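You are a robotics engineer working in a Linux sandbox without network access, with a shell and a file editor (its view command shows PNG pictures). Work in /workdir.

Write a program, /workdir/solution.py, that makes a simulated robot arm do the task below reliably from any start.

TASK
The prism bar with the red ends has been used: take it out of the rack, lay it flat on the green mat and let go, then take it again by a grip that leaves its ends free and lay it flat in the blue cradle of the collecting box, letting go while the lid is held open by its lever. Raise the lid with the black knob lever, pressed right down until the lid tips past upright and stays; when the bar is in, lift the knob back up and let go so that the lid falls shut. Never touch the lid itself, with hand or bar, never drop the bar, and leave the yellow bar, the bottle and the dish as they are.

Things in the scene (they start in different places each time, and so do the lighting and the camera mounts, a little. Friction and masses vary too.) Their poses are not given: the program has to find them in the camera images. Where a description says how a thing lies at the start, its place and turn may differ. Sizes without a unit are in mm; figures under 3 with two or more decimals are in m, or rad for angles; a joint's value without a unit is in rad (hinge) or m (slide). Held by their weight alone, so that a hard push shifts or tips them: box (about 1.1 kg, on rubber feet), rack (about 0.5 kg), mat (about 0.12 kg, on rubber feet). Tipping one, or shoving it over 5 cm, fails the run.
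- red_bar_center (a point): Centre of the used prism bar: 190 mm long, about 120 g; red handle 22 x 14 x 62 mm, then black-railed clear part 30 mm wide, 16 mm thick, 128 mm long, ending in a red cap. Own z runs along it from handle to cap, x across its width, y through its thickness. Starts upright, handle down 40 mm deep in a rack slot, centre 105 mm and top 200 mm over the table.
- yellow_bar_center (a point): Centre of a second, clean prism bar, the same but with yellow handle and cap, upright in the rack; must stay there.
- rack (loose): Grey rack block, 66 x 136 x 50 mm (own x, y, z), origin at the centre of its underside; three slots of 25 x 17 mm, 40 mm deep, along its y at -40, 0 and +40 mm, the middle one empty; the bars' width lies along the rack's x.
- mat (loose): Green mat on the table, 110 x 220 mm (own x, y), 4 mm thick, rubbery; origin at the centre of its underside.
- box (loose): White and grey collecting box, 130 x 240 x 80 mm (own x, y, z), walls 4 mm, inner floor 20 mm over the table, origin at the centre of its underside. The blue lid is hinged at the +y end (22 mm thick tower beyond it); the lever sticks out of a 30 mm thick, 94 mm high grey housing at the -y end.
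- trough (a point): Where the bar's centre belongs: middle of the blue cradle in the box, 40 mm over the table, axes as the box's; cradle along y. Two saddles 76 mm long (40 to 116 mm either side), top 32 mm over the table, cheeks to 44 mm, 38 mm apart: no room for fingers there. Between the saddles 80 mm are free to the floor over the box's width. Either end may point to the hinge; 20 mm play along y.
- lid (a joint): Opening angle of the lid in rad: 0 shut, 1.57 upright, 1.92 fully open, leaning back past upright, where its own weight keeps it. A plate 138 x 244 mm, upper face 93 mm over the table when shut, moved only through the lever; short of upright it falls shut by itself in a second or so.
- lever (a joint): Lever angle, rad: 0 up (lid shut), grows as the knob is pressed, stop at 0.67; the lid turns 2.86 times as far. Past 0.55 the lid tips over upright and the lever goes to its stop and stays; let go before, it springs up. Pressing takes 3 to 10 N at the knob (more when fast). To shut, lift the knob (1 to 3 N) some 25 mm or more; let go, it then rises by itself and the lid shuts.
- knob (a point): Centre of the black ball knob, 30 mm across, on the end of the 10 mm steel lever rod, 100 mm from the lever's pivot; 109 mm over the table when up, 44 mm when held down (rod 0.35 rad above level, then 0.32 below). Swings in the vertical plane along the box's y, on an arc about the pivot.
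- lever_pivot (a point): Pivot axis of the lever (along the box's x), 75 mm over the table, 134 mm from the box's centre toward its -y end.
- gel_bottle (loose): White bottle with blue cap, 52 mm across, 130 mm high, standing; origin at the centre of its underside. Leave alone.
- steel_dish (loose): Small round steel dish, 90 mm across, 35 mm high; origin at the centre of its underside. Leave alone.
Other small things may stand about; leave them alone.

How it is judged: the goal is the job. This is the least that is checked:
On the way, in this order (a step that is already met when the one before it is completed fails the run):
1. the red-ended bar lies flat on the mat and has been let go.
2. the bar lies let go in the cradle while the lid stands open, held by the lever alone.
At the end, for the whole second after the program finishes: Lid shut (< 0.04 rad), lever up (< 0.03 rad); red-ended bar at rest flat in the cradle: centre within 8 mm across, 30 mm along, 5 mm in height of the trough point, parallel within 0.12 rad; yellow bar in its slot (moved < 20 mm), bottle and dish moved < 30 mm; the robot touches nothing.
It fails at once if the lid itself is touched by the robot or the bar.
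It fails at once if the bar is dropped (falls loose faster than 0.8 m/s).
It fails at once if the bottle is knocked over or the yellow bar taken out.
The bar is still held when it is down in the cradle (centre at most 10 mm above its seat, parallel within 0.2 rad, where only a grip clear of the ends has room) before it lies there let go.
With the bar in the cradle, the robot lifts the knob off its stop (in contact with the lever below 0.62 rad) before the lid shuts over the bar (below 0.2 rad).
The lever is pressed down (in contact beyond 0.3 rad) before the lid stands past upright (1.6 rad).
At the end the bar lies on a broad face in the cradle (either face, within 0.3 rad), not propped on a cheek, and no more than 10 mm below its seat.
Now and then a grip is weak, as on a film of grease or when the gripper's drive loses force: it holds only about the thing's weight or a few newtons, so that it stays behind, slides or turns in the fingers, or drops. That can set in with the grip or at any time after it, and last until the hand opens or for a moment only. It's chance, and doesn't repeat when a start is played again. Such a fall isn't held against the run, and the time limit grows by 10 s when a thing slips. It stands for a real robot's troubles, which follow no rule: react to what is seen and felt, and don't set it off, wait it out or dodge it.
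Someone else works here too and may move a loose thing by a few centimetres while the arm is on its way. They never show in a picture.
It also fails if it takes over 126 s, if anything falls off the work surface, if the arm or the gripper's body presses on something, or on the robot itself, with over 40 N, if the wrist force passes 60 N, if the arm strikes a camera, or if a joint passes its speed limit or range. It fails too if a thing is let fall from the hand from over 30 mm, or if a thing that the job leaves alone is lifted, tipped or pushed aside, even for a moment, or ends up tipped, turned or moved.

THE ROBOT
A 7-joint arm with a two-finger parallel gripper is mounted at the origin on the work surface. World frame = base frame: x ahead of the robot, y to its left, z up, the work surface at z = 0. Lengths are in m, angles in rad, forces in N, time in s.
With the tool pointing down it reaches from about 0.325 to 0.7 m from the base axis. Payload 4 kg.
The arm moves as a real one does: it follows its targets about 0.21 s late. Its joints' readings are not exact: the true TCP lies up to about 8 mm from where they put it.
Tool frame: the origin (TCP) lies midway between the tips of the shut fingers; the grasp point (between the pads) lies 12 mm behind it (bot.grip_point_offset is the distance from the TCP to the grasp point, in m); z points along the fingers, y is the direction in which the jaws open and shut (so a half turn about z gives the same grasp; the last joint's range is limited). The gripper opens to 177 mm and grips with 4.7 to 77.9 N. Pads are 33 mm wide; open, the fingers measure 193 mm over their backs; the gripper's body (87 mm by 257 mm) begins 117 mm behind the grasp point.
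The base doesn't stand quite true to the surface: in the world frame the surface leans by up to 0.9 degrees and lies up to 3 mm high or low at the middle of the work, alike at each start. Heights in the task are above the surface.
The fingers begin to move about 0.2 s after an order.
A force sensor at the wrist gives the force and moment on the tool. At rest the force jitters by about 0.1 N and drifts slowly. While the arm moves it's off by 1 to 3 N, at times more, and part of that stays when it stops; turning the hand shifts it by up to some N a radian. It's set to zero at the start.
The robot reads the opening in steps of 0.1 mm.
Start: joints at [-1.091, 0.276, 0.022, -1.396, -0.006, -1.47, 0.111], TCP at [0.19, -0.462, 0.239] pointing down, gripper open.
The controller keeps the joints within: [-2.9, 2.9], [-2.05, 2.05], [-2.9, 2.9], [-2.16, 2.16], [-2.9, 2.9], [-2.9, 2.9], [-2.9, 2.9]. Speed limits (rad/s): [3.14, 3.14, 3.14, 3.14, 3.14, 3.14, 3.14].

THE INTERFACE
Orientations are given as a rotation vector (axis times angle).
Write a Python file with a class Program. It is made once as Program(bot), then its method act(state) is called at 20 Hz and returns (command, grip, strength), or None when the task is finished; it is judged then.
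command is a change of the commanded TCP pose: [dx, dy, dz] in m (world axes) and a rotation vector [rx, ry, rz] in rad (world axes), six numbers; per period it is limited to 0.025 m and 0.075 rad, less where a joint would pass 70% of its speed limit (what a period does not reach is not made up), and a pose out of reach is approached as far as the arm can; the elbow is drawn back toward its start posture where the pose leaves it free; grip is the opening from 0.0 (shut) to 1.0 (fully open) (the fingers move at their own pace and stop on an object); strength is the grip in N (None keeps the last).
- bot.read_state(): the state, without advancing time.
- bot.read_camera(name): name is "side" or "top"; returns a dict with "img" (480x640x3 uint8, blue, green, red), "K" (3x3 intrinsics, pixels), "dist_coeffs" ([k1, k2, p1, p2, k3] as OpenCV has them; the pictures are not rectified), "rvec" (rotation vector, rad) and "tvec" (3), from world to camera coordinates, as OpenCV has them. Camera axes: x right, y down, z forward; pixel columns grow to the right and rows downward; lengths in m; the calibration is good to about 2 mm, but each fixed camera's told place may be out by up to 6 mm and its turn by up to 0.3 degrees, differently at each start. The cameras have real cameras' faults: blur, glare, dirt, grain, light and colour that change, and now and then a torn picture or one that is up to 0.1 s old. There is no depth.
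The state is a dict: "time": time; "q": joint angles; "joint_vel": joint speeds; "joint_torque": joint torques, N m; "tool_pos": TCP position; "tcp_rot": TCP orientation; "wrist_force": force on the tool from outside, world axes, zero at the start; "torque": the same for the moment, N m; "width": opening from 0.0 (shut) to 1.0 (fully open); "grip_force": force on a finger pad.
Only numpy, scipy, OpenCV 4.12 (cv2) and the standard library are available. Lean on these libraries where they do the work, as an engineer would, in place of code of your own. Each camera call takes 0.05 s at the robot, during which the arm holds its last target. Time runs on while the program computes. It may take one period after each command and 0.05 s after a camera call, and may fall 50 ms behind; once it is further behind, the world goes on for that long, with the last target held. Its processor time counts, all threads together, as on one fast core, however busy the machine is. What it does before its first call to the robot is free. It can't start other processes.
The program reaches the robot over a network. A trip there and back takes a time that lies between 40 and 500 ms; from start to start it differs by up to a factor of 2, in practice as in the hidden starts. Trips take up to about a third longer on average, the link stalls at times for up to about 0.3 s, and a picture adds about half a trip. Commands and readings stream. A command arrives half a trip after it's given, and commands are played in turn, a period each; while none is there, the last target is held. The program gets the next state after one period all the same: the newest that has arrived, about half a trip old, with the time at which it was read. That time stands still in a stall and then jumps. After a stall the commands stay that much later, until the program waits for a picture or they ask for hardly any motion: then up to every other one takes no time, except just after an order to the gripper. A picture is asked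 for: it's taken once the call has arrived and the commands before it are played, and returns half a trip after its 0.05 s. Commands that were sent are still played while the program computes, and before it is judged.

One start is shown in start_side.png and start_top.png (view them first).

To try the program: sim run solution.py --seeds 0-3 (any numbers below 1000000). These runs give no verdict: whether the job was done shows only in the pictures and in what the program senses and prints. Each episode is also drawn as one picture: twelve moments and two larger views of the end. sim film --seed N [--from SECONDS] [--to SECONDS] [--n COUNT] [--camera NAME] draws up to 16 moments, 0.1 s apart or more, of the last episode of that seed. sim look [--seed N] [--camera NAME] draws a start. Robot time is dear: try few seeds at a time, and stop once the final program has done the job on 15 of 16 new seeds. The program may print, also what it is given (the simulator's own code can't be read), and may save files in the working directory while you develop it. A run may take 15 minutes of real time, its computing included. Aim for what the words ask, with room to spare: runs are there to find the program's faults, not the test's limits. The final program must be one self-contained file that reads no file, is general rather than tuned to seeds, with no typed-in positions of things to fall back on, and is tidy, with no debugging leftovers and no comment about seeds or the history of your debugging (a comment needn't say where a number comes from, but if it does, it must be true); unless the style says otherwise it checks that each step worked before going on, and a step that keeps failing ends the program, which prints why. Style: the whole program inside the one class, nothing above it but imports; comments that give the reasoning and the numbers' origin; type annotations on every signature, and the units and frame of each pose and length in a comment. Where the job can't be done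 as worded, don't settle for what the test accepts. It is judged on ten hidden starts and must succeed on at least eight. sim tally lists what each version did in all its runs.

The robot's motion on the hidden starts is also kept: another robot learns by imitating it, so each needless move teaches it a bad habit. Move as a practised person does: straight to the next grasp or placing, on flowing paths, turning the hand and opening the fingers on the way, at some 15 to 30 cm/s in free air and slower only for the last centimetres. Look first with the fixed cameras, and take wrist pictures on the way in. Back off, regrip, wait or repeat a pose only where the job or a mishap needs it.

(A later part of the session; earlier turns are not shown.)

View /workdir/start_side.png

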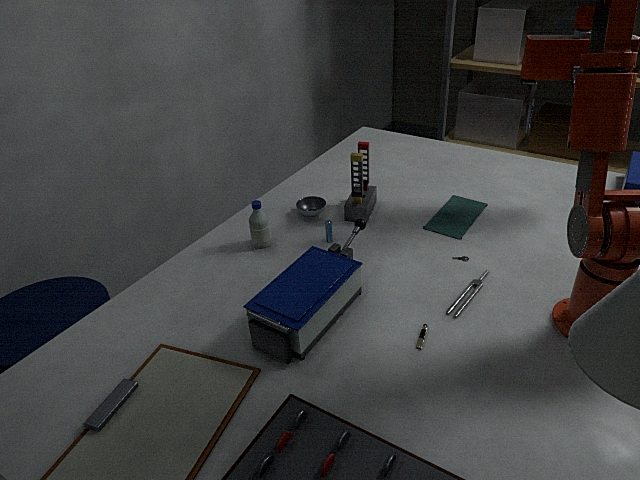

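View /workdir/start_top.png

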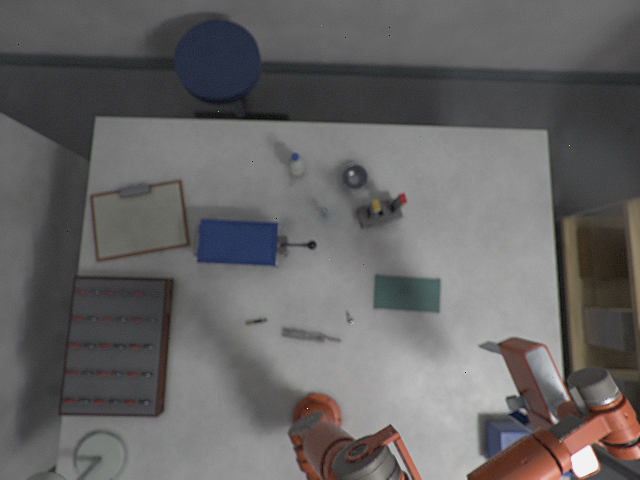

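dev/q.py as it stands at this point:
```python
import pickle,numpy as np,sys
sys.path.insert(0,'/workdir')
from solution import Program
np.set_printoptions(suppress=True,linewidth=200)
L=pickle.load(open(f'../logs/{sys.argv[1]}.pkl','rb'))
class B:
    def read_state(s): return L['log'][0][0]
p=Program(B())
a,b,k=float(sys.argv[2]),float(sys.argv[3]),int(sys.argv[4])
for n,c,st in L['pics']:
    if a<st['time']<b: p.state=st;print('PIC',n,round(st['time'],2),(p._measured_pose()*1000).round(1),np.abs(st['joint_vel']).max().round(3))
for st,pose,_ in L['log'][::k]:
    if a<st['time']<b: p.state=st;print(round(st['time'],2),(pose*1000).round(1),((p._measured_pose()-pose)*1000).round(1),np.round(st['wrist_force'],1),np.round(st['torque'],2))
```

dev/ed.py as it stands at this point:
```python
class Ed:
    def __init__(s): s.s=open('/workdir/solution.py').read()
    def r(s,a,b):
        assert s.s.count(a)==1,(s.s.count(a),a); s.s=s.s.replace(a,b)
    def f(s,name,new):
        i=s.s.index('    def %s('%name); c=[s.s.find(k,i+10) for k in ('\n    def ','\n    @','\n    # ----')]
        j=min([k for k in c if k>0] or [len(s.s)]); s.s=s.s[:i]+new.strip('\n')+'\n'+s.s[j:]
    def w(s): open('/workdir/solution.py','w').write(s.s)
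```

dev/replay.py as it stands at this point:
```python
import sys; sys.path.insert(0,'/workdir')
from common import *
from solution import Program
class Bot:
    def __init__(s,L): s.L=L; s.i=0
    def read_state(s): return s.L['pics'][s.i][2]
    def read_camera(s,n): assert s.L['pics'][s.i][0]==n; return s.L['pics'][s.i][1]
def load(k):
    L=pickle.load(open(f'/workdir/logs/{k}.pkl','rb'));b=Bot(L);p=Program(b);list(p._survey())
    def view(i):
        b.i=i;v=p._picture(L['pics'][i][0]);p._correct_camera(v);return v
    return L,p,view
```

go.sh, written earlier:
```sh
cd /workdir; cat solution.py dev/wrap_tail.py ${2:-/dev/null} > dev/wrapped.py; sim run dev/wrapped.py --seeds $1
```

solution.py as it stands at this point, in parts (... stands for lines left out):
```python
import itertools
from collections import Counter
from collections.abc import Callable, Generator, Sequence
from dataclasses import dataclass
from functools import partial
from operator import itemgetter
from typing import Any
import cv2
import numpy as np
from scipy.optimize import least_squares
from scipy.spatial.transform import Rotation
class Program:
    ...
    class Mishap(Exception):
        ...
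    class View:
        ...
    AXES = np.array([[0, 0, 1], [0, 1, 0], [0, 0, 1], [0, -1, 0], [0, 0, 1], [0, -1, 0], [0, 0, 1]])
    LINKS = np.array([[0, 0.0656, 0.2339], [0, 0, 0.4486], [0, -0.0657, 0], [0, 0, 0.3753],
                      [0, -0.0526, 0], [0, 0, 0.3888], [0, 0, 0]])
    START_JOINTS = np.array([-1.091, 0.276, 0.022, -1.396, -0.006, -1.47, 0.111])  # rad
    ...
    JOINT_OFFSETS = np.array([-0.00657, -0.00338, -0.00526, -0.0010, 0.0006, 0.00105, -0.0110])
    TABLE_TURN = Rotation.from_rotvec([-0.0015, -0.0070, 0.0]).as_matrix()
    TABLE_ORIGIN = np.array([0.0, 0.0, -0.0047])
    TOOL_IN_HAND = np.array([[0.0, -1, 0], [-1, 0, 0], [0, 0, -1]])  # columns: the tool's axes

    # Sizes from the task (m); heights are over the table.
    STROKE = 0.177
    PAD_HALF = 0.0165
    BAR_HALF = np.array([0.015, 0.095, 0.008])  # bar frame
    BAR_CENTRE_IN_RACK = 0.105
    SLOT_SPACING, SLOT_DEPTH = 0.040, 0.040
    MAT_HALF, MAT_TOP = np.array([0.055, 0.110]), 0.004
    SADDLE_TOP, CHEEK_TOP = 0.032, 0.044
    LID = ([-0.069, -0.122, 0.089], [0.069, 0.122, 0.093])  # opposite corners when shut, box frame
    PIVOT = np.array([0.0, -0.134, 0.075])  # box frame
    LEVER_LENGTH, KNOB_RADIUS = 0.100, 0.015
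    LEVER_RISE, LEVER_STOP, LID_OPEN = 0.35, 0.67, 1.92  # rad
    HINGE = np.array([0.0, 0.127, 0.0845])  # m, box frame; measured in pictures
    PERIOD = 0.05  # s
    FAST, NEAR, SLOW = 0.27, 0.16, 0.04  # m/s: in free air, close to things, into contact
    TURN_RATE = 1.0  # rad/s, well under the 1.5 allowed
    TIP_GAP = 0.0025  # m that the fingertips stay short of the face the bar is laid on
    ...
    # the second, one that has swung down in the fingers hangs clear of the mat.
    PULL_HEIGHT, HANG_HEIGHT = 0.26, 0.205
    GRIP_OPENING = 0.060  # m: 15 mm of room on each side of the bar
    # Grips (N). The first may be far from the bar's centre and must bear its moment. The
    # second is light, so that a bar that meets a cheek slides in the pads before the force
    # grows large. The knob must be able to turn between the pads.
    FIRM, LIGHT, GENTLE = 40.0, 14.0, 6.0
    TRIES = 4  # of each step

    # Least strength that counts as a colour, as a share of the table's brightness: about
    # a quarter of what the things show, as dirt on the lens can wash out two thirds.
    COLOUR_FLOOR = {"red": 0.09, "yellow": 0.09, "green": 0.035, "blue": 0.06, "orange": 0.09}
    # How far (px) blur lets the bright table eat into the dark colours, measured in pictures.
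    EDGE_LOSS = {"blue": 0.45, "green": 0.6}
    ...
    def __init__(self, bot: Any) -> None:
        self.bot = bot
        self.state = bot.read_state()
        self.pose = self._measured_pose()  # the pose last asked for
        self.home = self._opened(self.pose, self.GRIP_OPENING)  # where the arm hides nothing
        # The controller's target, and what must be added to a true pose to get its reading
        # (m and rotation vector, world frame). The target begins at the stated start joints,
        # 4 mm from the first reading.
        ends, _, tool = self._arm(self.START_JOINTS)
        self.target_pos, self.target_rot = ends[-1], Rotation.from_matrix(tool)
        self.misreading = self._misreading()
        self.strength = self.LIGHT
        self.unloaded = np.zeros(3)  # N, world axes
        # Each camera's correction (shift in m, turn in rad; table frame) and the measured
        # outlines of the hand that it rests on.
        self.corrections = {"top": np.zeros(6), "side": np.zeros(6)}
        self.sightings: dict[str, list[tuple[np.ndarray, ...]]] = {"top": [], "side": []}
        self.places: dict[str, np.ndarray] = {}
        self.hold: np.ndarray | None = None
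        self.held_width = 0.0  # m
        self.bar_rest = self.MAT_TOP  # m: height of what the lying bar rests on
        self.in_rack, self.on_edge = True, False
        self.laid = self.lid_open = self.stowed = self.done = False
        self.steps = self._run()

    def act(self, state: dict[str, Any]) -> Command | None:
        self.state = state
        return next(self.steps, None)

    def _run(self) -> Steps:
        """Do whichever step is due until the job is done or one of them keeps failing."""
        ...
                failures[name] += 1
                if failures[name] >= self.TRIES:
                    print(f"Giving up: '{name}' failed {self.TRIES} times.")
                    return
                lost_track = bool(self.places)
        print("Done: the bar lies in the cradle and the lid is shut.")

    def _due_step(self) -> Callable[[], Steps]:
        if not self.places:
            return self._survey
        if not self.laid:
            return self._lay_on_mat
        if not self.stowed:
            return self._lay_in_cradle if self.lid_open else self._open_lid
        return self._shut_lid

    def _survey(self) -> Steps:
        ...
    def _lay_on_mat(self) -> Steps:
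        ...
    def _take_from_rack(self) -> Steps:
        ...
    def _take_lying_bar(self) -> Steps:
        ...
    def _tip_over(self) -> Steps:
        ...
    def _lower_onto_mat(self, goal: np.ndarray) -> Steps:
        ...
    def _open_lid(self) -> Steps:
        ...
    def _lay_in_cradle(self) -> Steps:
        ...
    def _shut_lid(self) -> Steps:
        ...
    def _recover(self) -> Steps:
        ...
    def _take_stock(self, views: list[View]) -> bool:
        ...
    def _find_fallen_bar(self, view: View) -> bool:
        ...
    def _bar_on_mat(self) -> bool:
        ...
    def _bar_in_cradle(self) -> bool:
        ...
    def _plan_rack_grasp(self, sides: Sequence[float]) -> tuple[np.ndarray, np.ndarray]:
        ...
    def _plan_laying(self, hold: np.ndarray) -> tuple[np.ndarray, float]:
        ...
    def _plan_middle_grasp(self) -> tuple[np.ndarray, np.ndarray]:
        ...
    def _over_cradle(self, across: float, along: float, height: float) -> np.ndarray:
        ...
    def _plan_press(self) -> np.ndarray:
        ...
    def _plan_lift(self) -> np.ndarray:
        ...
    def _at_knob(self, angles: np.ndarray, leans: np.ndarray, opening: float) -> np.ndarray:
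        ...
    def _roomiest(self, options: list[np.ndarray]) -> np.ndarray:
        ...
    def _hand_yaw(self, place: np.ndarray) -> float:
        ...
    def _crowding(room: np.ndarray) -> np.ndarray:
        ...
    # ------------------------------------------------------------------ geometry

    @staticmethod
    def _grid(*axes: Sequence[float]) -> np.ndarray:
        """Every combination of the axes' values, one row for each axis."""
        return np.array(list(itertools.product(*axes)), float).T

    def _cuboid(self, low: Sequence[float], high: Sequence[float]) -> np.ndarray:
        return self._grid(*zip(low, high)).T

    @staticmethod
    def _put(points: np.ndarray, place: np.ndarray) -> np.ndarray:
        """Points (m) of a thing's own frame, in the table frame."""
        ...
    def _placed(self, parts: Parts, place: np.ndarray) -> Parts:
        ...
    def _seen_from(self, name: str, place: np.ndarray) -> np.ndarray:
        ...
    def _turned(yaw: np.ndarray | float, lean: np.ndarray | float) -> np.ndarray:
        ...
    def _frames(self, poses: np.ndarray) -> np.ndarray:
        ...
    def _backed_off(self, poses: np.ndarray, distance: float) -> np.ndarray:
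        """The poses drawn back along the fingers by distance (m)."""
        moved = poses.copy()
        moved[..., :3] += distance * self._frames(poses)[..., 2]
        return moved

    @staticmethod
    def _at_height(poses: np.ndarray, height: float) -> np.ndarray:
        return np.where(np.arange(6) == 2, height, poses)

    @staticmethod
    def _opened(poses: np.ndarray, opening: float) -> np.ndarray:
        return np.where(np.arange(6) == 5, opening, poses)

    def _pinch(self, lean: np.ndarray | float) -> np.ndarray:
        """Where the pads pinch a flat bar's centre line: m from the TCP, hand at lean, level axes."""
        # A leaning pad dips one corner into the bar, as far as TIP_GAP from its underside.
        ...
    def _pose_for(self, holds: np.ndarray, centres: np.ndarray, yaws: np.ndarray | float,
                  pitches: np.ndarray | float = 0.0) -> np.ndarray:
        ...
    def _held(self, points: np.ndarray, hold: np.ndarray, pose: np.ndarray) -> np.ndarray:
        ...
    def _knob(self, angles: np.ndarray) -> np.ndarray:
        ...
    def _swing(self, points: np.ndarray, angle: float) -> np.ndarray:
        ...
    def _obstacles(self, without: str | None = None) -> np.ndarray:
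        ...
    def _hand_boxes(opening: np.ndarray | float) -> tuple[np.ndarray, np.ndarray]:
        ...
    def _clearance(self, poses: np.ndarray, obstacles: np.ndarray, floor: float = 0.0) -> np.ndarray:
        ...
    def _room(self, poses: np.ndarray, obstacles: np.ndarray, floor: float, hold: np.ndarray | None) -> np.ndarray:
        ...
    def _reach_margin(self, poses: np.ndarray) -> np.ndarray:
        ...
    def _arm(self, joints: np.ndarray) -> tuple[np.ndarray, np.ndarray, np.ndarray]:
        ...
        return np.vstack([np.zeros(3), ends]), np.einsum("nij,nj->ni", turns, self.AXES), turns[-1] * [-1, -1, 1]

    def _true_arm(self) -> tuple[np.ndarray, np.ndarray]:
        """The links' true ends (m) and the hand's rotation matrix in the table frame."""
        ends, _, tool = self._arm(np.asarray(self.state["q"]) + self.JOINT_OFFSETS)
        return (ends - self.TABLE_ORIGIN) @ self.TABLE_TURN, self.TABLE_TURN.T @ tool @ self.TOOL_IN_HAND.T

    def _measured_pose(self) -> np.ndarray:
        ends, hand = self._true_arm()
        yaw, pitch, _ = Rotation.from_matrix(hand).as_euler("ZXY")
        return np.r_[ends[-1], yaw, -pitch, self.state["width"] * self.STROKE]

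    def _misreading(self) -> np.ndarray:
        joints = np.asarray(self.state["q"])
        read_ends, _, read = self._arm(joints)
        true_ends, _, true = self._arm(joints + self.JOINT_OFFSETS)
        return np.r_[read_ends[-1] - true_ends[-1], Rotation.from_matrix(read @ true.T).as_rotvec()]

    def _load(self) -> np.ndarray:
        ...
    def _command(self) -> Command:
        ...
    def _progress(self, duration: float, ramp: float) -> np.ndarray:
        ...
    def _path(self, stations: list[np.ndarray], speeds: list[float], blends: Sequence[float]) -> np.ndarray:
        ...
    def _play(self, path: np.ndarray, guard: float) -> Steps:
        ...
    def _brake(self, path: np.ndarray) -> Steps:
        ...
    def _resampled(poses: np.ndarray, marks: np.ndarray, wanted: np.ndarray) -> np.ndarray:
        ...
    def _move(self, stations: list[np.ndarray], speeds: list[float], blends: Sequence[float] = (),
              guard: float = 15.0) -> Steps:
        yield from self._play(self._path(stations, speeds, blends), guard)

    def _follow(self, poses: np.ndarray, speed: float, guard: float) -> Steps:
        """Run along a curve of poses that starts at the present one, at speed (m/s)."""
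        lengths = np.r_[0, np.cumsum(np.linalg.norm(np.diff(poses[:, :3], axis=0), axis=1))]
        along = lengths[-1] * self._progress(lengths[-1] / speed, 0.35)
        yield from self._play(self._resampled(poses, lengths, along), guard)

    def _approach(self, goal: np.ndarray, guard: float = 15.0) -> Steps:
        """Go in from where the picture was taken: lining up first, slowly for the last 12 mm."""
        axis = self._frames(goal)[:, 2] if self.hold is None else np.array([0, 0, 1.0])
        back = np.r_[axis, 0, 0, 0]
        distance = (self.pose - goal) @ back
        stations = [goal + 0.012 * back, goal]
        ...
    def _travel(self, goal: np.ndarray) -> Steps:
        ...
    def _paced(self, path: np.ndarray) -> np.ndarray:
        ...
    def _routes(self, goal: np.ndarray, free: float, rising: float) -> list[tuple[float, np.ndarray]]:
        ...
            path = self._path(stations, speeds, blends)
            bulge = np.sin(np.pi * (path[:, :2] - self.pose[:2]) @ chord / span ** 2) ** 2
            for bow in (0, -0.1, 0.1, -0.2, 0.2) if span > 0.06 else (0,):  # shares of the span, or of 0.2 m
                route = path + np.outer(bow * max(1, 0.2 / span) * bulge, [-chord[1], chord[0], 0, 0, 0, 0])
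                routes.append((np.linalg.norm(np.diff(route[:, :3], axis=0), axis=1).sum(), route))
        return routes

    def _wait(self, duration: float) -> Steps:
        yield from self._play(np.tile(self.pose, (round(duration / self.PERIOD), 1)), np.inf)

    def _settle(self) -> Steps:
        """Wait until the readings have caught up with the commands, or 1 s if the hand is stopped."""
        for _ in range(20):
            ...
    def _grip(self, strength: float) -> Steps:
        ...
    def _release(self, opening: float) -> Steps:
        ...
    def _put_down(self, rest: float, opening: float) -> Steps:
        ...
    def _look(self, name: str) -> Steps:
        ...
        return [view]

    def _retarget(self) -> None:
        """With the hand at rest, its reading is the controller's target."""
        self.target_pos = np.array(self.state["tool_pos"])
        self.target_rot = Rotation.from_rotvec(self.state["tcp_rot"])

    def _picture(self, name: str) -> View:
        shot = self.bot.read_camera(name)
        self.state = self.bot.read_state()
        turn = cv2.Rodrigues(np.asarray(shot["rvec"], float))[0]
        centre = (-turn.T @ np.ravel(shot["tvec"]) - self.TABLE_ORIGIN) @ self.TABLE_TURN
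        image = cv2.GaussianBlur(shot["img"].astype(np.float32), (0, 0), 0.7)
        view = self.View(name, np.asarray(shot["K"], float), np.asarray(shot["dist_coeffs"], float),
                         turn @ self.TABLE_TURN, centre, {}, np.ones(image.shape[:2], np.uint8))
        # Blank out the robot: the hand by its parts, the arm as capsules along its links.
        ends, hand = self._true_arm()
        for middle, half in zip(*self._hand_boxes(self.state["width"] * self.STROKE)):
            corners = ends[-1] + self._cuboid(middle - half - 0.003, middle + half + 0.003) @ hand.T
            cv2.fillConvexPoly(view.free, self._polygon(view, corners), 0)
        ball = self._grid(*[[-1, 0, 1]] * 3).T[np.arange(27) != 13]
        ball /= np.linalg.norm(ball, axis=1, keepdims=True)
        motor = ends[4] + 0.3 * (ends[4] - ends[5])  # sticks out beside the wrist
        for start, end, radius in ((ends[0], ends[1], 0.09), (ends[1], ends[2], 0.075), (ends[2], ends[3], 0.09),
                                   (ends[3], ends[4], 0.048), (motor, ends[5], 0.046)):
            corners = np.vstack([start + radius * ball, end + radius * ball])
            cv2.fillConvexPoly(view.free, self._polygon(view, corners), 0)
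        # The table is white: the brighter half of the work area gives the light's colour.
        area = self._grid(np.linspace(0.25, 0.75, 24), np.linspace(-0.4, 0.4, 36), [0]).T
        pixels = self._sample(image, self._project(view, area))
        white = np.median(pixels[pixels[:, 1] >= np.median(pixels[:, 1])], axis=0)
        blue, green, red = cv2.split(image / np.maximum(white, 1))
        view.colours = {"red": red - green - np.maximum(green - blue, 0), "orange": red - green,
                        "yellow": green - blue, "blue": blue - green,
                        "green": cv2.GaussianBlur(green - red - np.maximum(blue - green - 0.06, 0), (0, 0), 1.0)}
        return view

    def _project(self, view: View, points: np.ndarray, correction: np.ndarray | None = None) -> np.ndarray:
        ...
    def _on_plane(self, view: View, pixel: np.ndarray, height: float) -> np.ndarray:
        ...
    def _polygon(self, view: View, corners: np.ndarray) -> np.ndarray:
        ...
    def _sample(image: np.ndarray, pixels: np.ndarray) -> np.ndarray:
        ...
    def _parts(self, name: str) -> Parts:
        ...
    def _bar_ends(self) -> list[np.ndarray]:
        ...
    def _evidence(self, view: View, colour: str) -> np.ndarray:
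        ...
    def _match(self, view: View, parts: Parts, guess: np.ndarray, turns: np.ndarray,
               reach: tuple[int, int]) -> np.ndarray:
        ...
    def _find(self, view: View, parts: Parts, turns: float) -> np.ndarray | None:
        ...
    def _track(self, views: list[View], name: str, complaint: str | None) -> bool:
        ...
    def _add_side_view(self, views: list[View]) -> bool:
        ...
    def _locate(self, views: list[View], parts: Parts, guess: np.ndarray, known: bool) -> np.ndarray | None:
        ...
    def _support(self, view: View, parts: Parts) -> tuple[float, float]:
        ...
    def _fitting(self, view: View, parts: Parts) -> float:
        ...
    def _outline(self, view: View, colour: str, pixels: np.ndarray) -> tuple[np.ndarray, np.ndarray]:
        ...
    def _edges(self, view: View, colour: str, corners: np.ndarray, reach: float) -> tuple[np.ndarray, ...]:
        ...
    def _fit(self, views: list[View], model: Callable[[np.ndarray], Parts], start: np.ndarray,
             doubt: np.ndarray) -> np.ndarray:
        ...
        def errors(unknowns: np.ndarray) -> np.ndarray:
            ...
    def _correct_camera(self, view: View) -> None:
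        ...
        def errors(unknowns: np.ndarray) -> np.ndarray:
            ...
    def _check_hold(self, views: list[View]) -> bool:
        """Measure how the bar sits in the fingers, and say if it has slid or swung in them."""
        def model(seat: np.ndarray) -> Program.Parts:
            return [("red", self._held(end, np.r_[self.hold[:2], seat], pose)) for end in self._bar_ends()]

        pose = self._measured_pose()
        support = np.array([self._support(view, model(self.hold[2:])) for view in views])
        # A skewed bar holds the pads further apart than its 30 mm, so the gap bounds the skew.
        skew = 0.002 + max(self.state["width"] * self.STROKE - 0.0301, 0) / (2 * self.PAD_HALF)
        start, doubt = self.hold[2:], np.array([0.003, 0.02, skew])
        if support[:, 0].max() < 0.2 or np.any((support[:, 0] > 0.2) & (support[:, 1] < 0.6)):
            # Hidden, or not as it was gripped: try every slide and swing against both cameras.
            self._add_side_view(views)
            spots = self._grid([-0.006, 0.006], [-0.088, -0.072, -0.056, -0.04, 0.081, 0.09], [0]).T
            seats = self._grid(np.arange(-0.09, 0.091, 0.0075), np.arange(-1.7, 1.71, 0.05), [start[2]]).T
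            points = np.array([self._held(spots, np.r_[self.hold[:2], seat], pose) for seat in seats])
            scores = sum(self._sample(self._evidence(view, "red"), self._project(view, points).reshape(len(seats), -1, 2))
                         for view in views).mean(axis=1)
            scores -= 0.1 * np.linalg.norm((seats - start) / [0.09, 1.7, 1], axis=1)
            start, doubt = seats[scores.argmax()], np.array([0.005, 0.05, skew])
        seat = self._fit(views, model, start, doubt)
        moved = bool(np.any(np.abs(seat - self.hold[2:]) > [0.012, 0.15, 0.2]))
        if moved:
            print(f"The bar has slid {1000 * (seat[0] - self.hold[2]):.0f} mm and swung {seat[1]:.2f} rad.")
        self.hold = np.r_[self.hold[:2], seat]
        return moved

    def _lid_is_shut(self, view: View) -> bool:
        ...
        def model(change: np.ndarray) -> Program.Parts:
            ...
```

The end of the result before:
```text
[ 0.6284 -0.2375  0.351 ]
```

```bash
cd /workdir/dev && bash go.sh 6 dev/injE.py
```

```text
seed 6: ran (58.18 s, 0.98 s of it while the program computed)
  peaks (forces smoothed over 0.04 s; joint_speed as a share of its limit): {'wrist_N': 8.98, 'joint_speed': 0.48}
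  printed:
           plan 0.01
    7.9 s, lay on mat: the bar slipped out of the fingers
             4.2 _lay_on_mat n=[163] err[-0.8 -4.6 -0.3] | rack [ 0 -2  1] s1.00 a0.92 | plan 0.01
            10.2 _lay_on_mat n=[177] err[-0.2 -0.  -0.2] | rack [0 2 0] s1.00 a0.86 | mat [ 2 -1  1] s0.70 a0.99 | box [1 0 3] s1.00 a1.00 | rack [ 0 -1  1] s1.00 a0.84 | plan 0.01
            12.2 _lay_on_mat n=[159] err[ 0.8 -0.7  0.9] | rack [ 2  1 -1] s1.00 a0.87 | plan 0.01
            18.6 _lay_on_mat n=[170] err[0.1 0.7 0.4] | rack [-1  1  0] s1.00 a0.96 | mat [ 1  1 -1] s0.57 a0.84 | put F[ 0.2  0.2 -0.6]->[-0.3 -0.2  1. ] | plan 0.04
            23.8 _open_lid n=[137] err[ 1.4 -0.8  0.6] | rack [0 0 0] s1.00 a0.97 | box [ 0 -1 -1] s0.66 a0.94 | mat [ 0 -1 -2] s1.00 a0.80 | bar [ 3 -2  3] s1.00 a0.71 | plan 0.02
    33.6 s, lay in cradle: the jaws shut to 16 mm instead of 30
            28.5 _lay_in_cradle n=[95] err[-0.   0.8  0.4] | rack [-1  1  0] s1.00 a0.92 | box [0 0 6] s1.00 a0.96 | bar [ 5  0 -1] s0.71 a0.75
            36.0 _lay_in_cradle n=[120] err[0.1 0.4 0. ] | rack [-1  0  0] s1.00 a0.92 | mat [-1  0  0] s0.26 a0.90 | box [0 0 0] s1.00 a0.96 | bar [27 -6  0] s0.31 a0.89 | plan 0.00
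            37.7 _lay_in_cradle n=[93] err[ 0.6 -0.1  0.7] | rack [-1  0  0] s1.00 a0.95 | box [-1  0 -3] s1.00 a0.96 | bar [-1  1  0] s0.30 a0.68 | plan 0.05
            43.1 _lay_in_cradle n=[126] err[ 1.2 -1.3 -0. ] | rack [ 0 -1  0] s1.00 a0.99 | box [ 0  0 -1] s0.57 a0.88 | hold [ 0.    -1.    -0.001  0.003  0.   ] s0.47 a0.96 | put F[-0.   0.5 -0.2]->[-0.1 -0.2  1. ] | plan 0.05
            49.6 _shut_lid n=[96] err[-1.1  0.6 -0.2] | rack [0 0 0] s1.00 a0.96 | box [1 0 1] s1.00 a0.89 | bar [ 0 -1 -1] s1.00 a0.98 | INCRADLE [-0.5 -1.  -1.7]
            56.6 _shut_lid n=[147] err[-0.4 -0.1 -0.7] shut True
    Done: the bar lies in the cradle and the lid is shut.
    /workdir/logs/19881.pkl
seed 6 drawn, picture: /workdir/pics/film_56_6.png
1 run
```

```bash
cd /workdir/dev && export OPENBLAS_NUM_THREADS=1; python3 q.py 19881 3.4 8.2 3 | cut -c1-150; python3 - <<'E'
import pickle,numpy as np
L=pickle.load(open('../logs/19881.pkl','rb'))
print([(round(st['time'],1),round(st['width']*177,1),round(st['grip_force'])) for st,_,_ in L['log'][::3] if 5.5<st['time']<8.3])
E
```

```text
PIC top 4.15 [ 567.2 -221.6  166.6 1919.3  820.5   50. ] 0.012
4.2 [ 568.6 -216.8  166.3 1921.8  820.8   50. ] [-1.3 -4.9  0.3 -2.9 -0.1  0. ] [-2.7 -1.6 -1.2] [-0.33  0.94 -0.11]
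4.35 [ 575.3 -214.8  159.7 1921.9  820.8   50. ] [-7.3 -4.9  6.9 -0.9  0.4  0. ] [-2.7 -0.6 -1. ] [-0.28  0.91 -0.08]
4.51 [ 589.6 -210.6  145.7 1922.3  820.8   50. ] [-20.9  -7.6  20.9   1.2   0.6   0. ] [-2.7 -1.4 -1.2] [-0.29  0.91 -0.08]
4.66 [ 599.7 -207.6  135.7 1922.5  820.8   50. ] [-30.6  -9.7  30.9   2.4   0.6   0. ] [-3.  -1.3 -1. ] [-0.3   0.92 -0.09]
4.82 [ 604.  -206.1  131.4 1922.5  820.8   50. ] [-34.4 -10.2  35.1   2.9   1.    0. ] [-2.8 -1.  -0.8] [-0.29  0.91 -0.09]
4.94 [ 607.8 -204.7  127.6 1922.5  820.8   50. ] [-35.9 -10.   36.3   1.2   1.4   0. ] [-3.  -0.7 -0.6] [-0.28  0.91 -0.07]
5.12 [ 609.4 -204.2  126.1 1922.5  820.8   50. ] [-26.8 -10.9  25.8  -4.2   0.3   0. ] [-1.7 -1.7 -2.1] [-0.29  0.91 -0.09]
5.26 [ 609.5 -204.1  126.6 1922.5  820.8    0. ] [-16.5  -6.7  15.4  -2.1   0.1  50. ] [-2.8 -0.7 -1.9] [-0.3   0.92 -0.09]
5.42 [ 609.5 -204.1  126.6 1922.5  820.8    0. ] [-7.  -0.5  8.1  4.3  1.2 50. ] [-2.1 -0.9 -1.1] [-0.27  0.89 -0.06]
5.57 [ 609.5 -204.1  126.6 1922.5  820.8    0. ] [-3.3 -0.7  3.7  2.5  0.5 50. ] [-2.1 -1.6 -0.8] [-0.3   0.9  -0.08]
5.71 [ 609.5 -204.1  126.6 1922.5  820.8    0. ] [-1.7 -2.5  0.9 -1.7 -0.1 50. ] [-2.6 -0.8 -1.1] [-0.29  0.91 -0.09]
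5.86 [ 609.5 -204.1  126.6 1922.5  820.8    0. ] [-0.1 -1.   0.4 -0.3  0.7 49.7] [-2.7 -1.  -1.3] [-0.28  0.9  -0.08]
6.03 [ 609.5 -204.1  126.6 1922.5  820.8    0. ] [ 1.1  1.7  0.3  3.7  0.8 23.5] [-2.7 -0.5 -1.1] [-0.23  0.89 -0.04]
6.17 [ 609.5 -204.1  127.4 1922.5  820.8    0. ] [ 0.9  1.  -0.5 -9.5  0.8 15.7] [-2.5 -0.  -0.6] [-0.04  0.8   0.08]
6.27 [ 609.5 -204.1  137.  1922.5  820.8    0. ] [  0.9   1.3 -10.1  -5.6   0.9  15.8] [-3.  -0.1  0. ] [-0.05  0.83  0.07]
6.46 [ 609.5 -204.1  158.  1922.5  820.8    0. ] [  0.6   1.3 -31.2  -1.9   0.9  15.9] [-3.  -0.3 -0.9] [-0.07  0.94  0.08]
6.6 [ 609.5 -204.1  181.5 1922.5  820.8    0. ] [  0.6   1.3 -54.7  -0.3   1.   15.9] [-3.2 -0.2 -1.1] [-0.07  0.98  0.08]
6.77 [ 609.5 -204.1  205.1 1922.5  820.8    0. ] [  0.6   1.3 -78.1   0.7   0.8  15.9] [-2.9 -0.  -1.9] [-0.1   1.05  0.08]
6.92 [ 609.5 -204.1  228.6 1922.5  820.8    0. ] [  0.6   0.9 -99.4  -5.9  -0.   15.9] [-3.  -0.5 -2.2] [-0.13  1.1   0.07]
7.06 [ 608.3 -203.8  249.3 1927.7  812.3    0. ] [   1.8    0.7 -106.9   -8.7    9.1   15.9] [-3.1 -0.  -1.1] [-0.13  1.06  0.05]
7.22 [ 601.2 -201.6  257.  1960.1  758.8    0. ] [  9.1  -1.1 -92.3 -39.   64.1  15.9] [-2.5 -0.7 -2.1] [-0.22  1.02 -0.01]
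7.32 [ 586.9 -197.1  254.  2025.5  650.6    0. ] [  23.5   -5.5  -74.1 -103.8  172.6   15.9] [-2.8  0.1 -0.7] [-0.26  0.99 -0.04]
7.48 [ 570.  -191.9  249.6 2102.2  523.8    0. ] [  40.4  -10.8  -43.7 -180.   299.8   15.7] [-1.8 -2.2 -1.8] [-0.31  0.95 -0.08]
7.65 [ 555.1 -187.3  245.7 2170.   411.7    0. ] [  55.   -15.3  -14.2 -245.9  409.9    0.8] [-2.5 -0.7 -1.4] [-0.28  0.89 -0.08]
7.81 [ 548.  -185.1  243.8 2202.3  358.2    0. ] [  58.5  -16.6    5.  -262.7  438.9    0.5] [-2.6 -0.7 -0.7] [-0.28  0.85 -0.08]
7.97 [ 547.5 -184.9  243.7 2204.9  354.    60. ] [  46.9  -16.5   11.8 -219.5  365.8  -59.5] [-2.8 -1.4 -0.3] [-0.25  0.74 -0.07]
8.12 [ 547.5 -184.9  243.7 2204.9  354.    60. ] [  32.2  -13.7   10.3 -158.9  263.9  -59.5] [-3.8 -1.5 -0.7] [-0.31  0.73 -0.11]
[(5.6, 50.0, 0), (5.7, 50.0, 0), (5.9, 49.7, 0), (6.0, 23.5, 0), (6.2, 15.7, 40), (6.3, 15.8, 30), (6.5, 15.9, 5), (6.6, 15.9, 5), (6.8, 15.9, 5), (6.9, 15.9, 5), (7.1, 15.9, 5), (7.2, 15.9, 5), (7.3, 15.9, 5), (7.5, 15.7, 5), (7.7, 0.8, 0), (7.8, 0.5, 0), (8.0, 0.5, 0), (8.1, 0.5, 0), (8.2, 0.5, 0)]
```

```bash
cd /workdir && awk 'length>120{print FILENAME": "FNR": "length": "$0}' solution.py; python3 - <<'E'
import ast,re
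s=open('solution.py').read();t=ast.parse(s)
print([type(n).__name__ for n in t.body])
for n in ast.walk(t):
    if isinstance(n,ast.Lambda): print('lambda',n.lineno)
    if isinstance(n,ast.FunctionDef):
        if n.returns is None or any(a.annotation is None and a.arg!='self' for a in n.args.args+([n.args.vararg] if n.args.vararg else [])): print('ann',n.name)
        if len(re.findall(r'\b'+n.name+r'\b',s))<2: print('unused',n.name)
        if not ast.get_docstring(n): print('nodoc',n.name,end='; ')
print()
for c in set(re.findall(r'\b[A-Z][A-Z_]{2,}\b',s)):
    if len(re.findall(r'\b'+c+r'\b',s))<2: print('const',c)
E
python3 -m pyflakes solution.py 2>/dev/null; wc -l solution.py; sed -n 180,400p solution.py
```

```text
solution.py: 407: 121:             way = np.linspace(self._at_height(poses[i], self.PULL_HEIGHT), self._at_height(laying, self.HANG_HEIGHT), 12)
solution.py: 1164: 121:             misses = [np.sum((self._project(view, points, unknowns[:6] * doubt) - found) * normals, axis=1) + 0.4 * swell
solution.py: 1209: 122:             scores = sum(self._sample(self._evidence(view, "red"), self._project(view, points).reshape(len(seats), -1, 2))
['Import', 'ImportFrom', 'ImportFrom', 'ImportFrom', 'ImportFrom', 'ImportFrom', 'ImportFrom', 'Import', 'Import', 'ImportFrom', 'ImportFrom', 'ClassDef']
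unused __init__
nodoc __init__; unused act
nodoc act; nodoc _due_step; nodoc _lay_on_mat; nodoc _take_from_rack; nodoc _lay_in_cradle; nodoc _cuboid; nodoc _at_height; nodoc _opened; nodoc _measured_pose; nodoc _misreading; nodoc _move; nodoc _wait; nodoc _picture; nodoc errors; nodoc errors; nodoc model; 
const SLOT_DEPTH
const INTER_LINEAR
const ZXY
const TM_CCORR
1232 solution.py
        self.places = found if bottle is None else {**found, "bottle": bottle}
        yield self._command()

    def _lay_on_mat(self) -> Steps:
        if self.hold is None:
            yield from self._take_from_rack() if self.in_rack else self._take_lying_bar()
        goal, _ = self._plan_laying(self.hold)
        yield from self._travel(self._at_height(goal, self.HANG_HEIGHT))
        views = yield from self._look("top")
        self._track(views, "mat", "the mat is not to be seen")
        self._check_hold(views)
        goal, _ = self._plan_laying(self.hold)
        yield from self._lower_onto_mat(goal)
        yield from self._put_down(self.MAT_TOP, self.GRIP_OPENING)
        self.laid = True

    def _take_from_rack(self) -> Steps:
        grasp, _ = self._plan_rack_grasp([-1, 1])
        yield from self._travel(self._backed_off(grasp, 0.06))
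        views = yield from self._look("top")
        self._track(views, "rack", "the bars are not to be seen in the rack")
        grasp, hold = self._plan_rack_grasp([np.sign(grasp[4])])  # from the side the hand is on
        yield from self._approach(grasp)
        yield from self._grip(self.FIRM)
        self.hold = hold

    def _take_lying_bar(self) -> Steps:
        """Grip the lying bar by its middle, which leaves both ends free."""
        grasp, _ = self._plan_middle_grasp()
        yield from self._travel(self._backed_off(grasp, 0.06))
        views = yield from self._look("top")
        self._track(views, "box", "the lid does not stand open" if self.lid_open else None)
        self._track(views, "bar", "the bar is not where it lay")
        grasp, hold = self._plan_middle_grasp()
        yield from self._approach(grasp)
        self.on_edge = False  # the jaws tell better than the picture
        try:
            yield from self._grip(self.LIGHT)
        except self.Mishap:
            if abs(self.held_width - 2 * self.BAR_HALF[2]) < 0.004:
                yield from self._tip_over()
            raise
        self.hold = hold

    def _tip_over(self) -> Steps:
        """Topple a bar that has fallen on its narrow edge, by pushing its top with one finger."""
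        yield from self._release(self.GRIP_OPENING)
        # 20 mm up, the tips pass over the flat bar. They touch it after 22 mm and tip it in 12 more.
        raised = self._at_height(self.pose, self.pose[2] + 0.018)
        pushed = raised + np.outer([0.038, -0.038], np.r_[self._frames(raised)[:, 0], 0, 0, 0])
        room = self._clearance(pushed, self._obstacles())
        if room.max() > 0.003:
            yield from self._move([raised, pushed[room.argmax()]], [self.NEAR, self.SLOW], [0.002])

    def _lower_onto_mat(self, goal: np.ndarray) -> Steps:
        """Lower the held bar to the pose goal, pivoting it flat if it hangs."""
        along, droop = self.hold[2:4]
        if abs(droop) < 0.2:  # the mat levels this much by itself
            yield from self._approach(goal, guard=25.0)
            return
        # Stand the low end on the mat and bring the hand down on an arc about it. The arc
        # is a little short, so that the end stays pressed on and the bar turns in the pads.
        radius = self.BAR_HALF[1] - np.sign(droop) * along - 0.014
        angles = np.linspace(abs(droop), 0, 12)
        arc = np.tile(goal, (len(angles), 1))
        steps = np.c_[0 * angles, np.sign(droop) * (np.cos(angles) - 1), np.sin(angles)]
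        arc[:, :3] = self._put(radius * steps, goal[[0, 1, 3]]) + [0, 0, goal[2]]
        yield from self._move([self._at_height(arc[0], self.pose[2]), arc[0]], [self.NEAR, self.SLOW], [0.02], 25.0)
        self.strength = self.GENTLE
        yield from self._follow(arc, 0.08, guard=25.0)

    def _open_lid(self) -> Steps:
        """Press the knob down with the shut fingertips."""
        yield from self._travel(self._backed_off(self._plan_press()[0], 0.025))
        views = yield from self._look("top")
        self._track(views, "box", "the shut box is not to be seen")
        self._track(views, "mat", None)
        # The arm may hide the bar from here; it is looked at again before it is gripped.
        if self._track(views, "bar", None) and not self._bar_on_mat():
            self.laid = False
            raise self.Mishap("the bar does not lie on the mat")
        yield from self._follow(np.vstack([self.pose, self._plan_press()]), 0.05, guard=25.0)
        self.lid_open = True  # the next picture checks it

    def _lay_in_cradle(self) -> Steps:
        yield from self._take_lying_bar()
        # Look from above the lever housing (94 mm) and short of the cradle, where the bar is
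        # well away from the lid even if the box has been moved meanwhile.
        yield from self._travel(self._over_cradle(0.0, -0.06, 0.12))
        views = yield from self._look("top")
        self._track(views, "box", "the lid does not stand open")
        if self._check_hold(views):
            raise self.Mishap("the bar has moved in the fingers")
        # The cheeks leave 4 mm on each side. If the bar lands on one, try beside it.
        above = self._over_cradle(0.0, 0.0, 0.105)
        for across in (0.0, -0.0035, 0.0035):
            entry = self._over_cradle(across, 0.0, self.CHEEK_TOP + 0.011)  # the arm needs 1 cm to come true
            seat = self._over_cradle(across, 0.0, self.SADDLE_TOP + 0.001)
            yield from self._move([above, entry, seat], [self.NEAR, self.NEAR, 0.03], [0.02, 0.008], 45.0)
            yield from self._settle()
            if self._load()[2] < 17:  # N: a bar that sits 3 mm low in the pads gives 13, a cheek over 20
                yield from self._put_down(self.SADDLE_TOP, 0.048)
                self.stowed = True
                return
            print("The bar has landed on a cheek of the cradle.")
            above = self._at_height(self.pose, self.pose[2] + 0.035)
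        raise self.Mishap("the bar does not go down into the cradle")

    def _shut_lid(self) -> Steps:
        """Lift the knob past the lid's tipping point and let go."""
        yield from self._travel(self._backed_off(self._plan_lift()[0], 0.08))
        views = yield from self._look("top")
        self._track(views, "box", "the lid does not stand open")
        if not (self._track(views, "bar", None) and self._bar_in_cradle()):
            raise self.Mishap("the bar does not lie in the cradle")
        arc = self._plan_lift()
        yield from self._approach(arc[0])
        yield from self._grip(self.GENTLE)
        # Slowly: the lid is damped, and some 4 N at the knob would lift this end of the box.
        yield from self._follow(self._opened(arc, 0.0), 0.016, guard=15.0)
        yield from self._release(arc[0, 5])
        # Rise clear of the knob, which comes up between the fingers, while the lid falls.
        yield from self._move([self._at_height(self.pose, 0.16)], [self.NEAR])
        for _ in range(2):  # a slow lid gets a second look
            views = yield from self._look("side")
            if self._lid_is_shut(views[0]):
                self.done = True
                return
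        raise self.Mishap("the lid did not fall shut")

    def _recover(self) -> Steps:
        """After a mishap, find out how things stand, so that the right step comes next."""
        if self.hold is not None:
            self.laid = False  # the bar goes to the mat for a new grip
            return
        yield from self._release(self.GRIP_OPENING)  # which also ends a weak grip
        yield from self._move([self._at_height(self.pose, max(self.pose[2], 0.16))], [self.NEAR])
        views = yield from self._look("top")
        if self._take_stock(views):
            return
        # The arm may be hiding things: look again from beside the work.
        yield from self._travel(self.home)
        views = yield from self._look("top")
        if not self._take_stock(views):
            raise self.Mishap("the bar or the box is not to be seen")

    def _take_stock(self, views: list[View]) -> bool:
        """Set the state of the job from the picture; False if it does not show enough."""
        self._track(views, "mat", None)
        if not self._track(views, "box", None):
            self.lid_open = not self.lid_open
            if not self._track(views, "box", None):
                self.lid_open = not self.lid_open
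                return False
        if self.stowed and not self.lid_open:
            self._add_side_view(views)
            self.done = self._lid_is_shut(views[0])
            return self.done
        if "bar" not in self.places:  # it has never been put down, so it may be in its slot
            self.in_rack = True
            self.in_rack = self._track(views, "rack", None)
            if self.in_rack:
                return True
        if not ("bar" in self.places and self._track(views, "bar", None) or self._find_fallen_bar(views[-1])):
            return False
        # A bar that fell has not been laid: it is taken up and put where it belongs.
        self.stowed = self.stowed and self._bar_in_cradle()
        return True

    def _find_fallen_bar(self, view: View) -> bool:
        """Search for the bar lying anywhere, and tell from its place what it rests on."""
        self.bar_rest = self.MAT_TOP
        finds = []
        for self.on_edge in (True, False):
            parts = self._parts("bar")
            place = self._find(view, parts, 2 * np.pi)
            if place is not None:
                finds.append((self._fitting(view, self._placed(parts, place)), self.on_edge, place))
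        if not finds:
            return False
        _, self.on_edge, place = max(finds, key=itemgetter(0))
        self.places["bar"] = place
        if np.all(np.abs(self._seen_from("box", place)[:2]) < [0.07, 0.125]):
            self.bar_rest = self.SADDLE_TOP
            self._track([view], "bar", None)
            self.bar_rest = self.SADDLE_TOP if self._bar_in_cradle() else self.CHEEK_TOP
        elif np.any(np.abs(self._seen_from("mat", place)[:2]) > self.MAT_HALF + 0.02):
            self.bar_rest = 0.0
        return True

    def _bar_on_mat(self) -> bool:
        """Whether the bar's centre line, but for its last 15 mm, is over the mat."""
        across, along, turn = self._seen_from("mat", self.places["bar"])
        reach = np.abs([across, along]) + 0.08 * np.abs([np.sin(turn), np.cos(turn)])
        return bool(np.all(reach < self.MAT_HALF))

    def _bar_in_cradle(self) -> bool:
        """Within the cradle's play: 4 mm at the cap and 20 mm along, plus the camera's error."""
        _, along, turn = self._seen_from("box", self.places["bar"])
        cap = self._seen_from("box", self._put(np.array([0, 0.085, 0]), self.places["bar"]))
        return abs(cap[0]) < 0.0055 and abs(along) < 0.025 and abs(np.sin(turn)) < 0.08

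    # ------------------------------------------------------------------ choosing poses

    def _plan_rack_grasp(self, sides: Sequence[float]) -> tuple[np.ndarray, np.ndarray]:
        """Pose and hold for taking the upright bar by its rails; sides are the lean's allowed signs.

        The bar needs a quarter turn to lie flat, so the hand leans one way at the rack and
        the other way at the mat. Best is a grip at the centre, where a weak grip cannot
        swing, and a small lean at the mat, where the pads then cover more of the bar. Where
        that is out of reach the hand comes in over the yellow bar and grips near the cap.
        """
        centre = self._put(np.array([0, self.SLOT_SPACING, self.BAR_CENTRE_IN_RACK]), self.places["rack"])
        side, lean, rise = self._grid(sides, np.arange(0.5, 1.0, 0.06), np.arange(0, 0.081, 0.01))
        holds = np.c_[-side * lean, -side, side * rise, 0 * side, 0 * side]
        poses = self._pose_for(holds, centre, self._hand_yaw(self.places["rack"]), side * np.pi / 2)
        obstacles = self._obstacles(without="bar")
        room = np.min([self._clearance(self._opened(poses, 2 * self.BAR_HALF[0]), obstacles, floor=0.07),
                       self._clearance(self._backed_off(poses, 0.06), obstacles),
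                       self._clearance(self._at_height(poses, self.PULL_HEIGHT), obstacles)], axis=0)
        costs = self._crowding(room) + 10 * rise + 2 * lean
```

```bash
cd /workdir/dev && python3 - <<'E'
from ed import Ed
e=Ed()
e.r("    SLOT_SPACING, SLOT_DEPTH = 0.040, 0.040","    SLOT_SPACING = 0.040")
e.r('''            way = np.linspace(self._at_height(poses[i], self.PULL_HEIGHT), self._at_height(laying, self.HANG_HEIGHT), 12)
''','''            way = np.linspace(self._at_height(poses[i], self.PULL_HEIGHT),
                              self._at_height(laying, self.HANG_HEIGHT), 12)
''')
e.r('''            misses = [np.sum((self._project(view, points, unknowns[:6] * doubt) - found) * normals, axis=1) + 0.4 * swell
''','''            correction = unknowns[:6] * doubt
            misses = [np.sum((self._project(view, points, correction) - found) * normals, axis=1) + 0.4 * swell
''')
e.r('''            scores = sum(self._sample(self._evidence(view, "red"), self._project(view, points).reshape(len(seats), -1, 2))
                         for view in views).mean(axis=1)
''','''            scores = sum(self._sample(self._evidence(view, "red"), self._project(view, points))
                         for view in views).reshape(len(seats), -1).mean(axis=1)
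''')
def doc(sig,d): e.r(sig+'\n',sig+'\n        """'+d+'"""\n')
doc("    def act(self, state: dict[str, Any]) -> Command | None:","The next command: shift (m) and turn (rad) in world axes, opening (0 to 1), grip (N).")
doc("    def _due_step(self) -> Callable[[], Steps]:","The first step of the job that is not yet done.")
doc("    def _lay_on_mat(self) -> Steps:","Take the bar, unless it is in hand, lay it flat on the mat and let go.")
doc("    def _take_from_rack(self) -> Steps:","Look from 60 mm short of the upright bar, then grip it.")
doc("    def _lay_in_cradle(self) -> Steps:","Take the bar from the mat, lower it onto the saddles and let go.")
doc("    def _cuboid(self, low: Sequence[float], high: Sequence[float]) -> np.ndarray:","All eight corners of the block between two opposite ones (m, any one frame).")
doc("    def _at_height(poses: np.ndarray, height: float) -> np.ndarray:","The poses with the TCP at height (m).")
doc("    def _opened(poses: np.ndarray, opening: float) -> np.ndarray:","The poses with the jaws' gap at opening (m).")
doc("    def _measured_pose(self) -> np.ndarray:","The hand's true pose at the last reading.")
doc("    def _misreading(self) -> np.ndarray:","Read minus true tool pose at the present joints: m and rotation vector, world frame.")
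doc("              guard: float = 15.0) -> Steps:","Go through the stations (poses) at speeds (m/s), with blends (m) and a guard (N).")
doc("    def _wait(self, duration: float) -> Steps:","Hold the pose for duration (s).")
doc("    def _picture(self, name: str) -> View:","Take a picture, blank out the robot and split it into the things' colours.")
e.r('''        def model(seat: np.ndarray) -> Program.Parts:
''','''        def model(seat: np.ndarray) -> Program.Parts:
            """The bar's red ends (m) for a hold's along (m), droop and skew (rad)."""
''')
e.r("        # A bar that fell has not been laid: it is taken up and put where it belongs.\n","        # A bar that fell into the cradle was not laid there: it is taken up again.\n")
e.r('''        if not ("bar" in self.places and self._track(views, "bar", None) or self._find_fallen_bar(views[-1])):
''','''        tracked = "bar" in self.places and self._track(views, "bar", None)
        if not tracked and not self._find_fallen_bar(views[-1]):
''')
e.r("    TRIES = 4  # of each step","    TRIES = 4  # of each step, before the program gives up")
e.r("        self.strength = self.LIGHT\n        self.unloaded","        self.strength = self.LIGHT  # N\n        self.unloaded")
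e.w()
E
cd ..; awk 'length>120' solution.py; export OPENBLAS_NUM_THREADS=1; cd dev; cat > rp2.py <<'E'
from replay import *
L,p,view=load(7037)
p.in_rack=False;view(1);v=view(2);p.hold=np.array([-.98,-1,.08,0,0]);p.bot.i=3
print(p._check_hold([v]),p.hold)
E
python3 rp2.py; cd ..; sed -n 1,135p solution.py
```

```text
The bar has slid 1 mm and swung -1.16 rad.
True [-0.98   -1.      0.0807 -1.1638  0.0005]
import itertools
from collections import Counter
from collections.abc import Callable, Generator, Sequence
from dataclasses import dataclass
from functools import partial
from operator import itemgetter
from typing import Any

import cv2
import numpy as np
from scipy.optimize import least_squares
from scipy.spatial.transform import Rotation


class Program:
    """Rack -> mat -> press the knob -> mat -> cradle -> lift the knob.

    Lengths are in m, angles in rad, forces in N and image measures in pixels (px).

    Table frame: the world frame, leaned so that the work surface is z = 0. Everything is
        in this frame unless a comment names another.
    Place: (x, y, yaw) of a thing's own frame in the table frame.
    Hand frame: origin at the TCP, x along the jaws' travel, z back along the fingers,
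        y toward the side that carries the camera bracket.
    Pose: (x, y, z, yaw, lean, opening): the TCP in the table frame, the hand's turn about
        the vertical, its lean about the jaws' axis toward its own +y, and the jaws' gap.
    Bar frame: origin at the bar's centre, x across, y toward the cap, z through it.
    Hold: (lean, cap, along, droop, skew), how the bar sits in the fingers. With the hand at
        that lean it lies flat, its cap toward the hand's +y (1) or -y (-1), its centre that
        far along +y from the pads. Droop is how far it has turned about the jaws' axis, skew
        how far about the vertical: the pads grip too well to square it.

    The arm is stiff (5 to 16 N/mm, measured) and a force is felt over half a second after
    the command that caused it, so the hand cannot feel its way. It goes by sight instead:
    before each contact it looks again, and corrects the cameras on the outline of its own
    housing in that same picture. Force only serves as a guard.
    """

    Command = tuple[np.ndarray, float, float]
    Steps = Generator[Command, None, Any]
    Parts = list[tuple[str, np.ndarray]]  # convex solids: colour and corners (n x 3)

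    class Mishap(Exception):
        """A step did not work; the message says what was seen or felt."""

    @dataclass
    class View:
        """One picture, ready for measuring."""

        name: str
        intrinsics: np.ndarray  # 3 x 3, px
        distortion: np.ndarray
        turn: np.ndarray  # as told: rotation matrix from table frame to camera frame
        centre: np.ndarray  # as told: the camera's position, m, table frame
        colours: dict[str, np.ndarray]  # strength of each colour, 0 on anything grey
        free: np.ndarray  # 1 where the robot is not in the way

    # Arm geometry, fitted to the robot's joint and TCP readings: each joint's axis and the
    # link after it (m, that joint's frame).
    AXES = np.array([[0, 0, 1], [0, 1, 0], [0, 0, 1], [0, -1, 0], [0, 0, 1], [0, -1, 0], [0, 0, 1]])
    LINKS = np.array([[0, 0.0656, 0.2339], [0, 0, 0.4486], [0, -0.0657, 0], [0, 0, 0.3753],
                      [0, -0.0526, 0], [0, 0, 0.3888], [0, 0, 0]])
    START_JOINTS = np.array([-1.091, 0.276, 0.022, -1.396, -0.006, -1.47, 0.111])  # rad
    # Calibration of this robot on this table, from pictures of the hand and touches of the
    # surface (which it fits within 0.4 mm): true minus read joint angles (rad), and the
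    # table frame's turn (rad) and origin (m) in the world frame.
    JOINT_OFFSETS = np.array([-0.00657, -0.00338, -0.00526, -0.0010, 0.0006, 0.00105, -0.0110])
    TABLE_TURN = Rotation.from_rotvec([-0.0015, -0.0070, 0.0]).as_matrix()
    TABLE_ORIGIN = np.array([0.0, 0.0, -0.0047])
    TOOL_IN_HAND = np.array([[0.0, -1, 0], [-1, 0, 0], [0, 0, -1]])  # columns: the tool's axes

    # Sizes from the task (m); heights are over the table.
    STROKE = 0.177
    PAD_HALF = 0.0165
    BAR_HALF = np.array([0.015, 0.095, 0.008])  # bar frame
    BAR_CENTRE_IN_RACK = 0.105
    SLOT_SPACING = 0.040
    MAT_HALF, MAT_TOP = np.array([0.055, 0.110]), 0.004
    SADDLE_TOP, CHEEK_TOP = 0.032, 0.044
    LID = ([-0.069, -0.122, 0.089], [0.069, 0.122, 0.093])  # opposite corners when shut, box frame
    PIVOT = np.array([0.0, -0.134, 0.075])  # box frame
    LEVER_LENGTH, KNOB_RADIUS = 0.100, 0.015
    LEVER_RISE, LEVER_STOP, LID_OPEN = 0.35, 0.67, 1.92  # rad
    HINGE = np.array([0.0, 0.127, 0.0845])  # m, box frame; measured in pictures

    PERIOD = 0.05  # s
    FAST, NEAR, SLOW = 0.27, 0.16, 0.04  # m/s: in free air, close to things, into contact
    TURN_RATE = 1.0  # rad/s, well under the 1.5 allowed
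    TIP_GAP = 0.0025  # m that the fingertips stay short of the face the bar is laid on
    # TCP heights (m). From the first, a bar gripped at its very top is out of its slot; from
    # the second, one that has swung down in the fingers hangs clear of the mat.
    PULL_HEIGHT, HANG_HEIGHT = 0.26, 0.205
    GRIP_OPENING = 0.060  # m: 15 mm of room on each side of the bar
    # Grips (N). The first may be far from the bar's centre and must bear its moment. The
    # second is light, so that a bar that meets a cheek slides in the pads before the force
    # grows large. The knob must be able to turn between the pads.
    FIRM, LIGHT, GENTLE = 40.0, 14.0, 6.0
    TRIES = 4  # of each step, before the program gives up

    # Least strength that counts as a colour, as a share of the table's brightness: about
    # a quarter of what the things show, as dirt on the lens can wash out two thirds.
    COLOUR_FLOOR = {"red": 0.09, "yellow": 0.09, "green": 0.035, "blue": 0.06, "orange": 0.09}
    # How far (px) blur lets the bright table eat into the dark colours, measured in pictures.
    EDGE_LOSS = {"blue": 0.45, "green": 0.6}

    # ------------------------------------------------------------------ the job

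    def __init__(self, bot: Any) -> None:
        self.bot = bot
        self.state = bot.read_state()
        self.pose = self._measured_pose()  # the pose last asked for
        self.home = self._opened(self.pose, self.GRIP_OPENING)  # where the arm hides nothing
        # The controller's target, and what must be added to a true pose to get its reading
        # (m and rotation vector, world frame). The target begins at the stated start joints,
        # 4 mm from the first reading.
        ends, _, tool = self._arm(self.START_JOINTS)
        self.target_pos, self.target_rot = ends[-1], Rotation.from_matrix(tool)
        self.misreading = self._misreading()
        self.strength = self.LIGHT  # N
        self.unloaded = np.zeros(3)  # N, world axes
        # Each camera's correction (shift in m, turn in rad; table frame) and the measured
        # outlines of the hand that it rests on.
        self.corrections = {"top": np.zeros(6), "side": np.zeros(6)}
        self.sightings: dict[str, list[tuple[np.ndarray, ...]]] = {"top": [], "side": []}
        self.places: dict[str, np.ndarray] = {}
        self.hold: np.ndarray | None = None
        self.held_width = 0.0  # m
        self.bar_rest = self.MAT_TOP  # m: height of what the lying bar rests on
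        self.in_rack, self.on_edge = True, False
        self.laid = self.lid_open = self.stowed = self.done = False
        self.steps = self._run()

    def act(self, state: dict[str, Any]) -> Command | None:
        """The next command: shift (m) and turn (rad) in world axes, opening (0 to 1), grip (N)."""
        self.state = state
```

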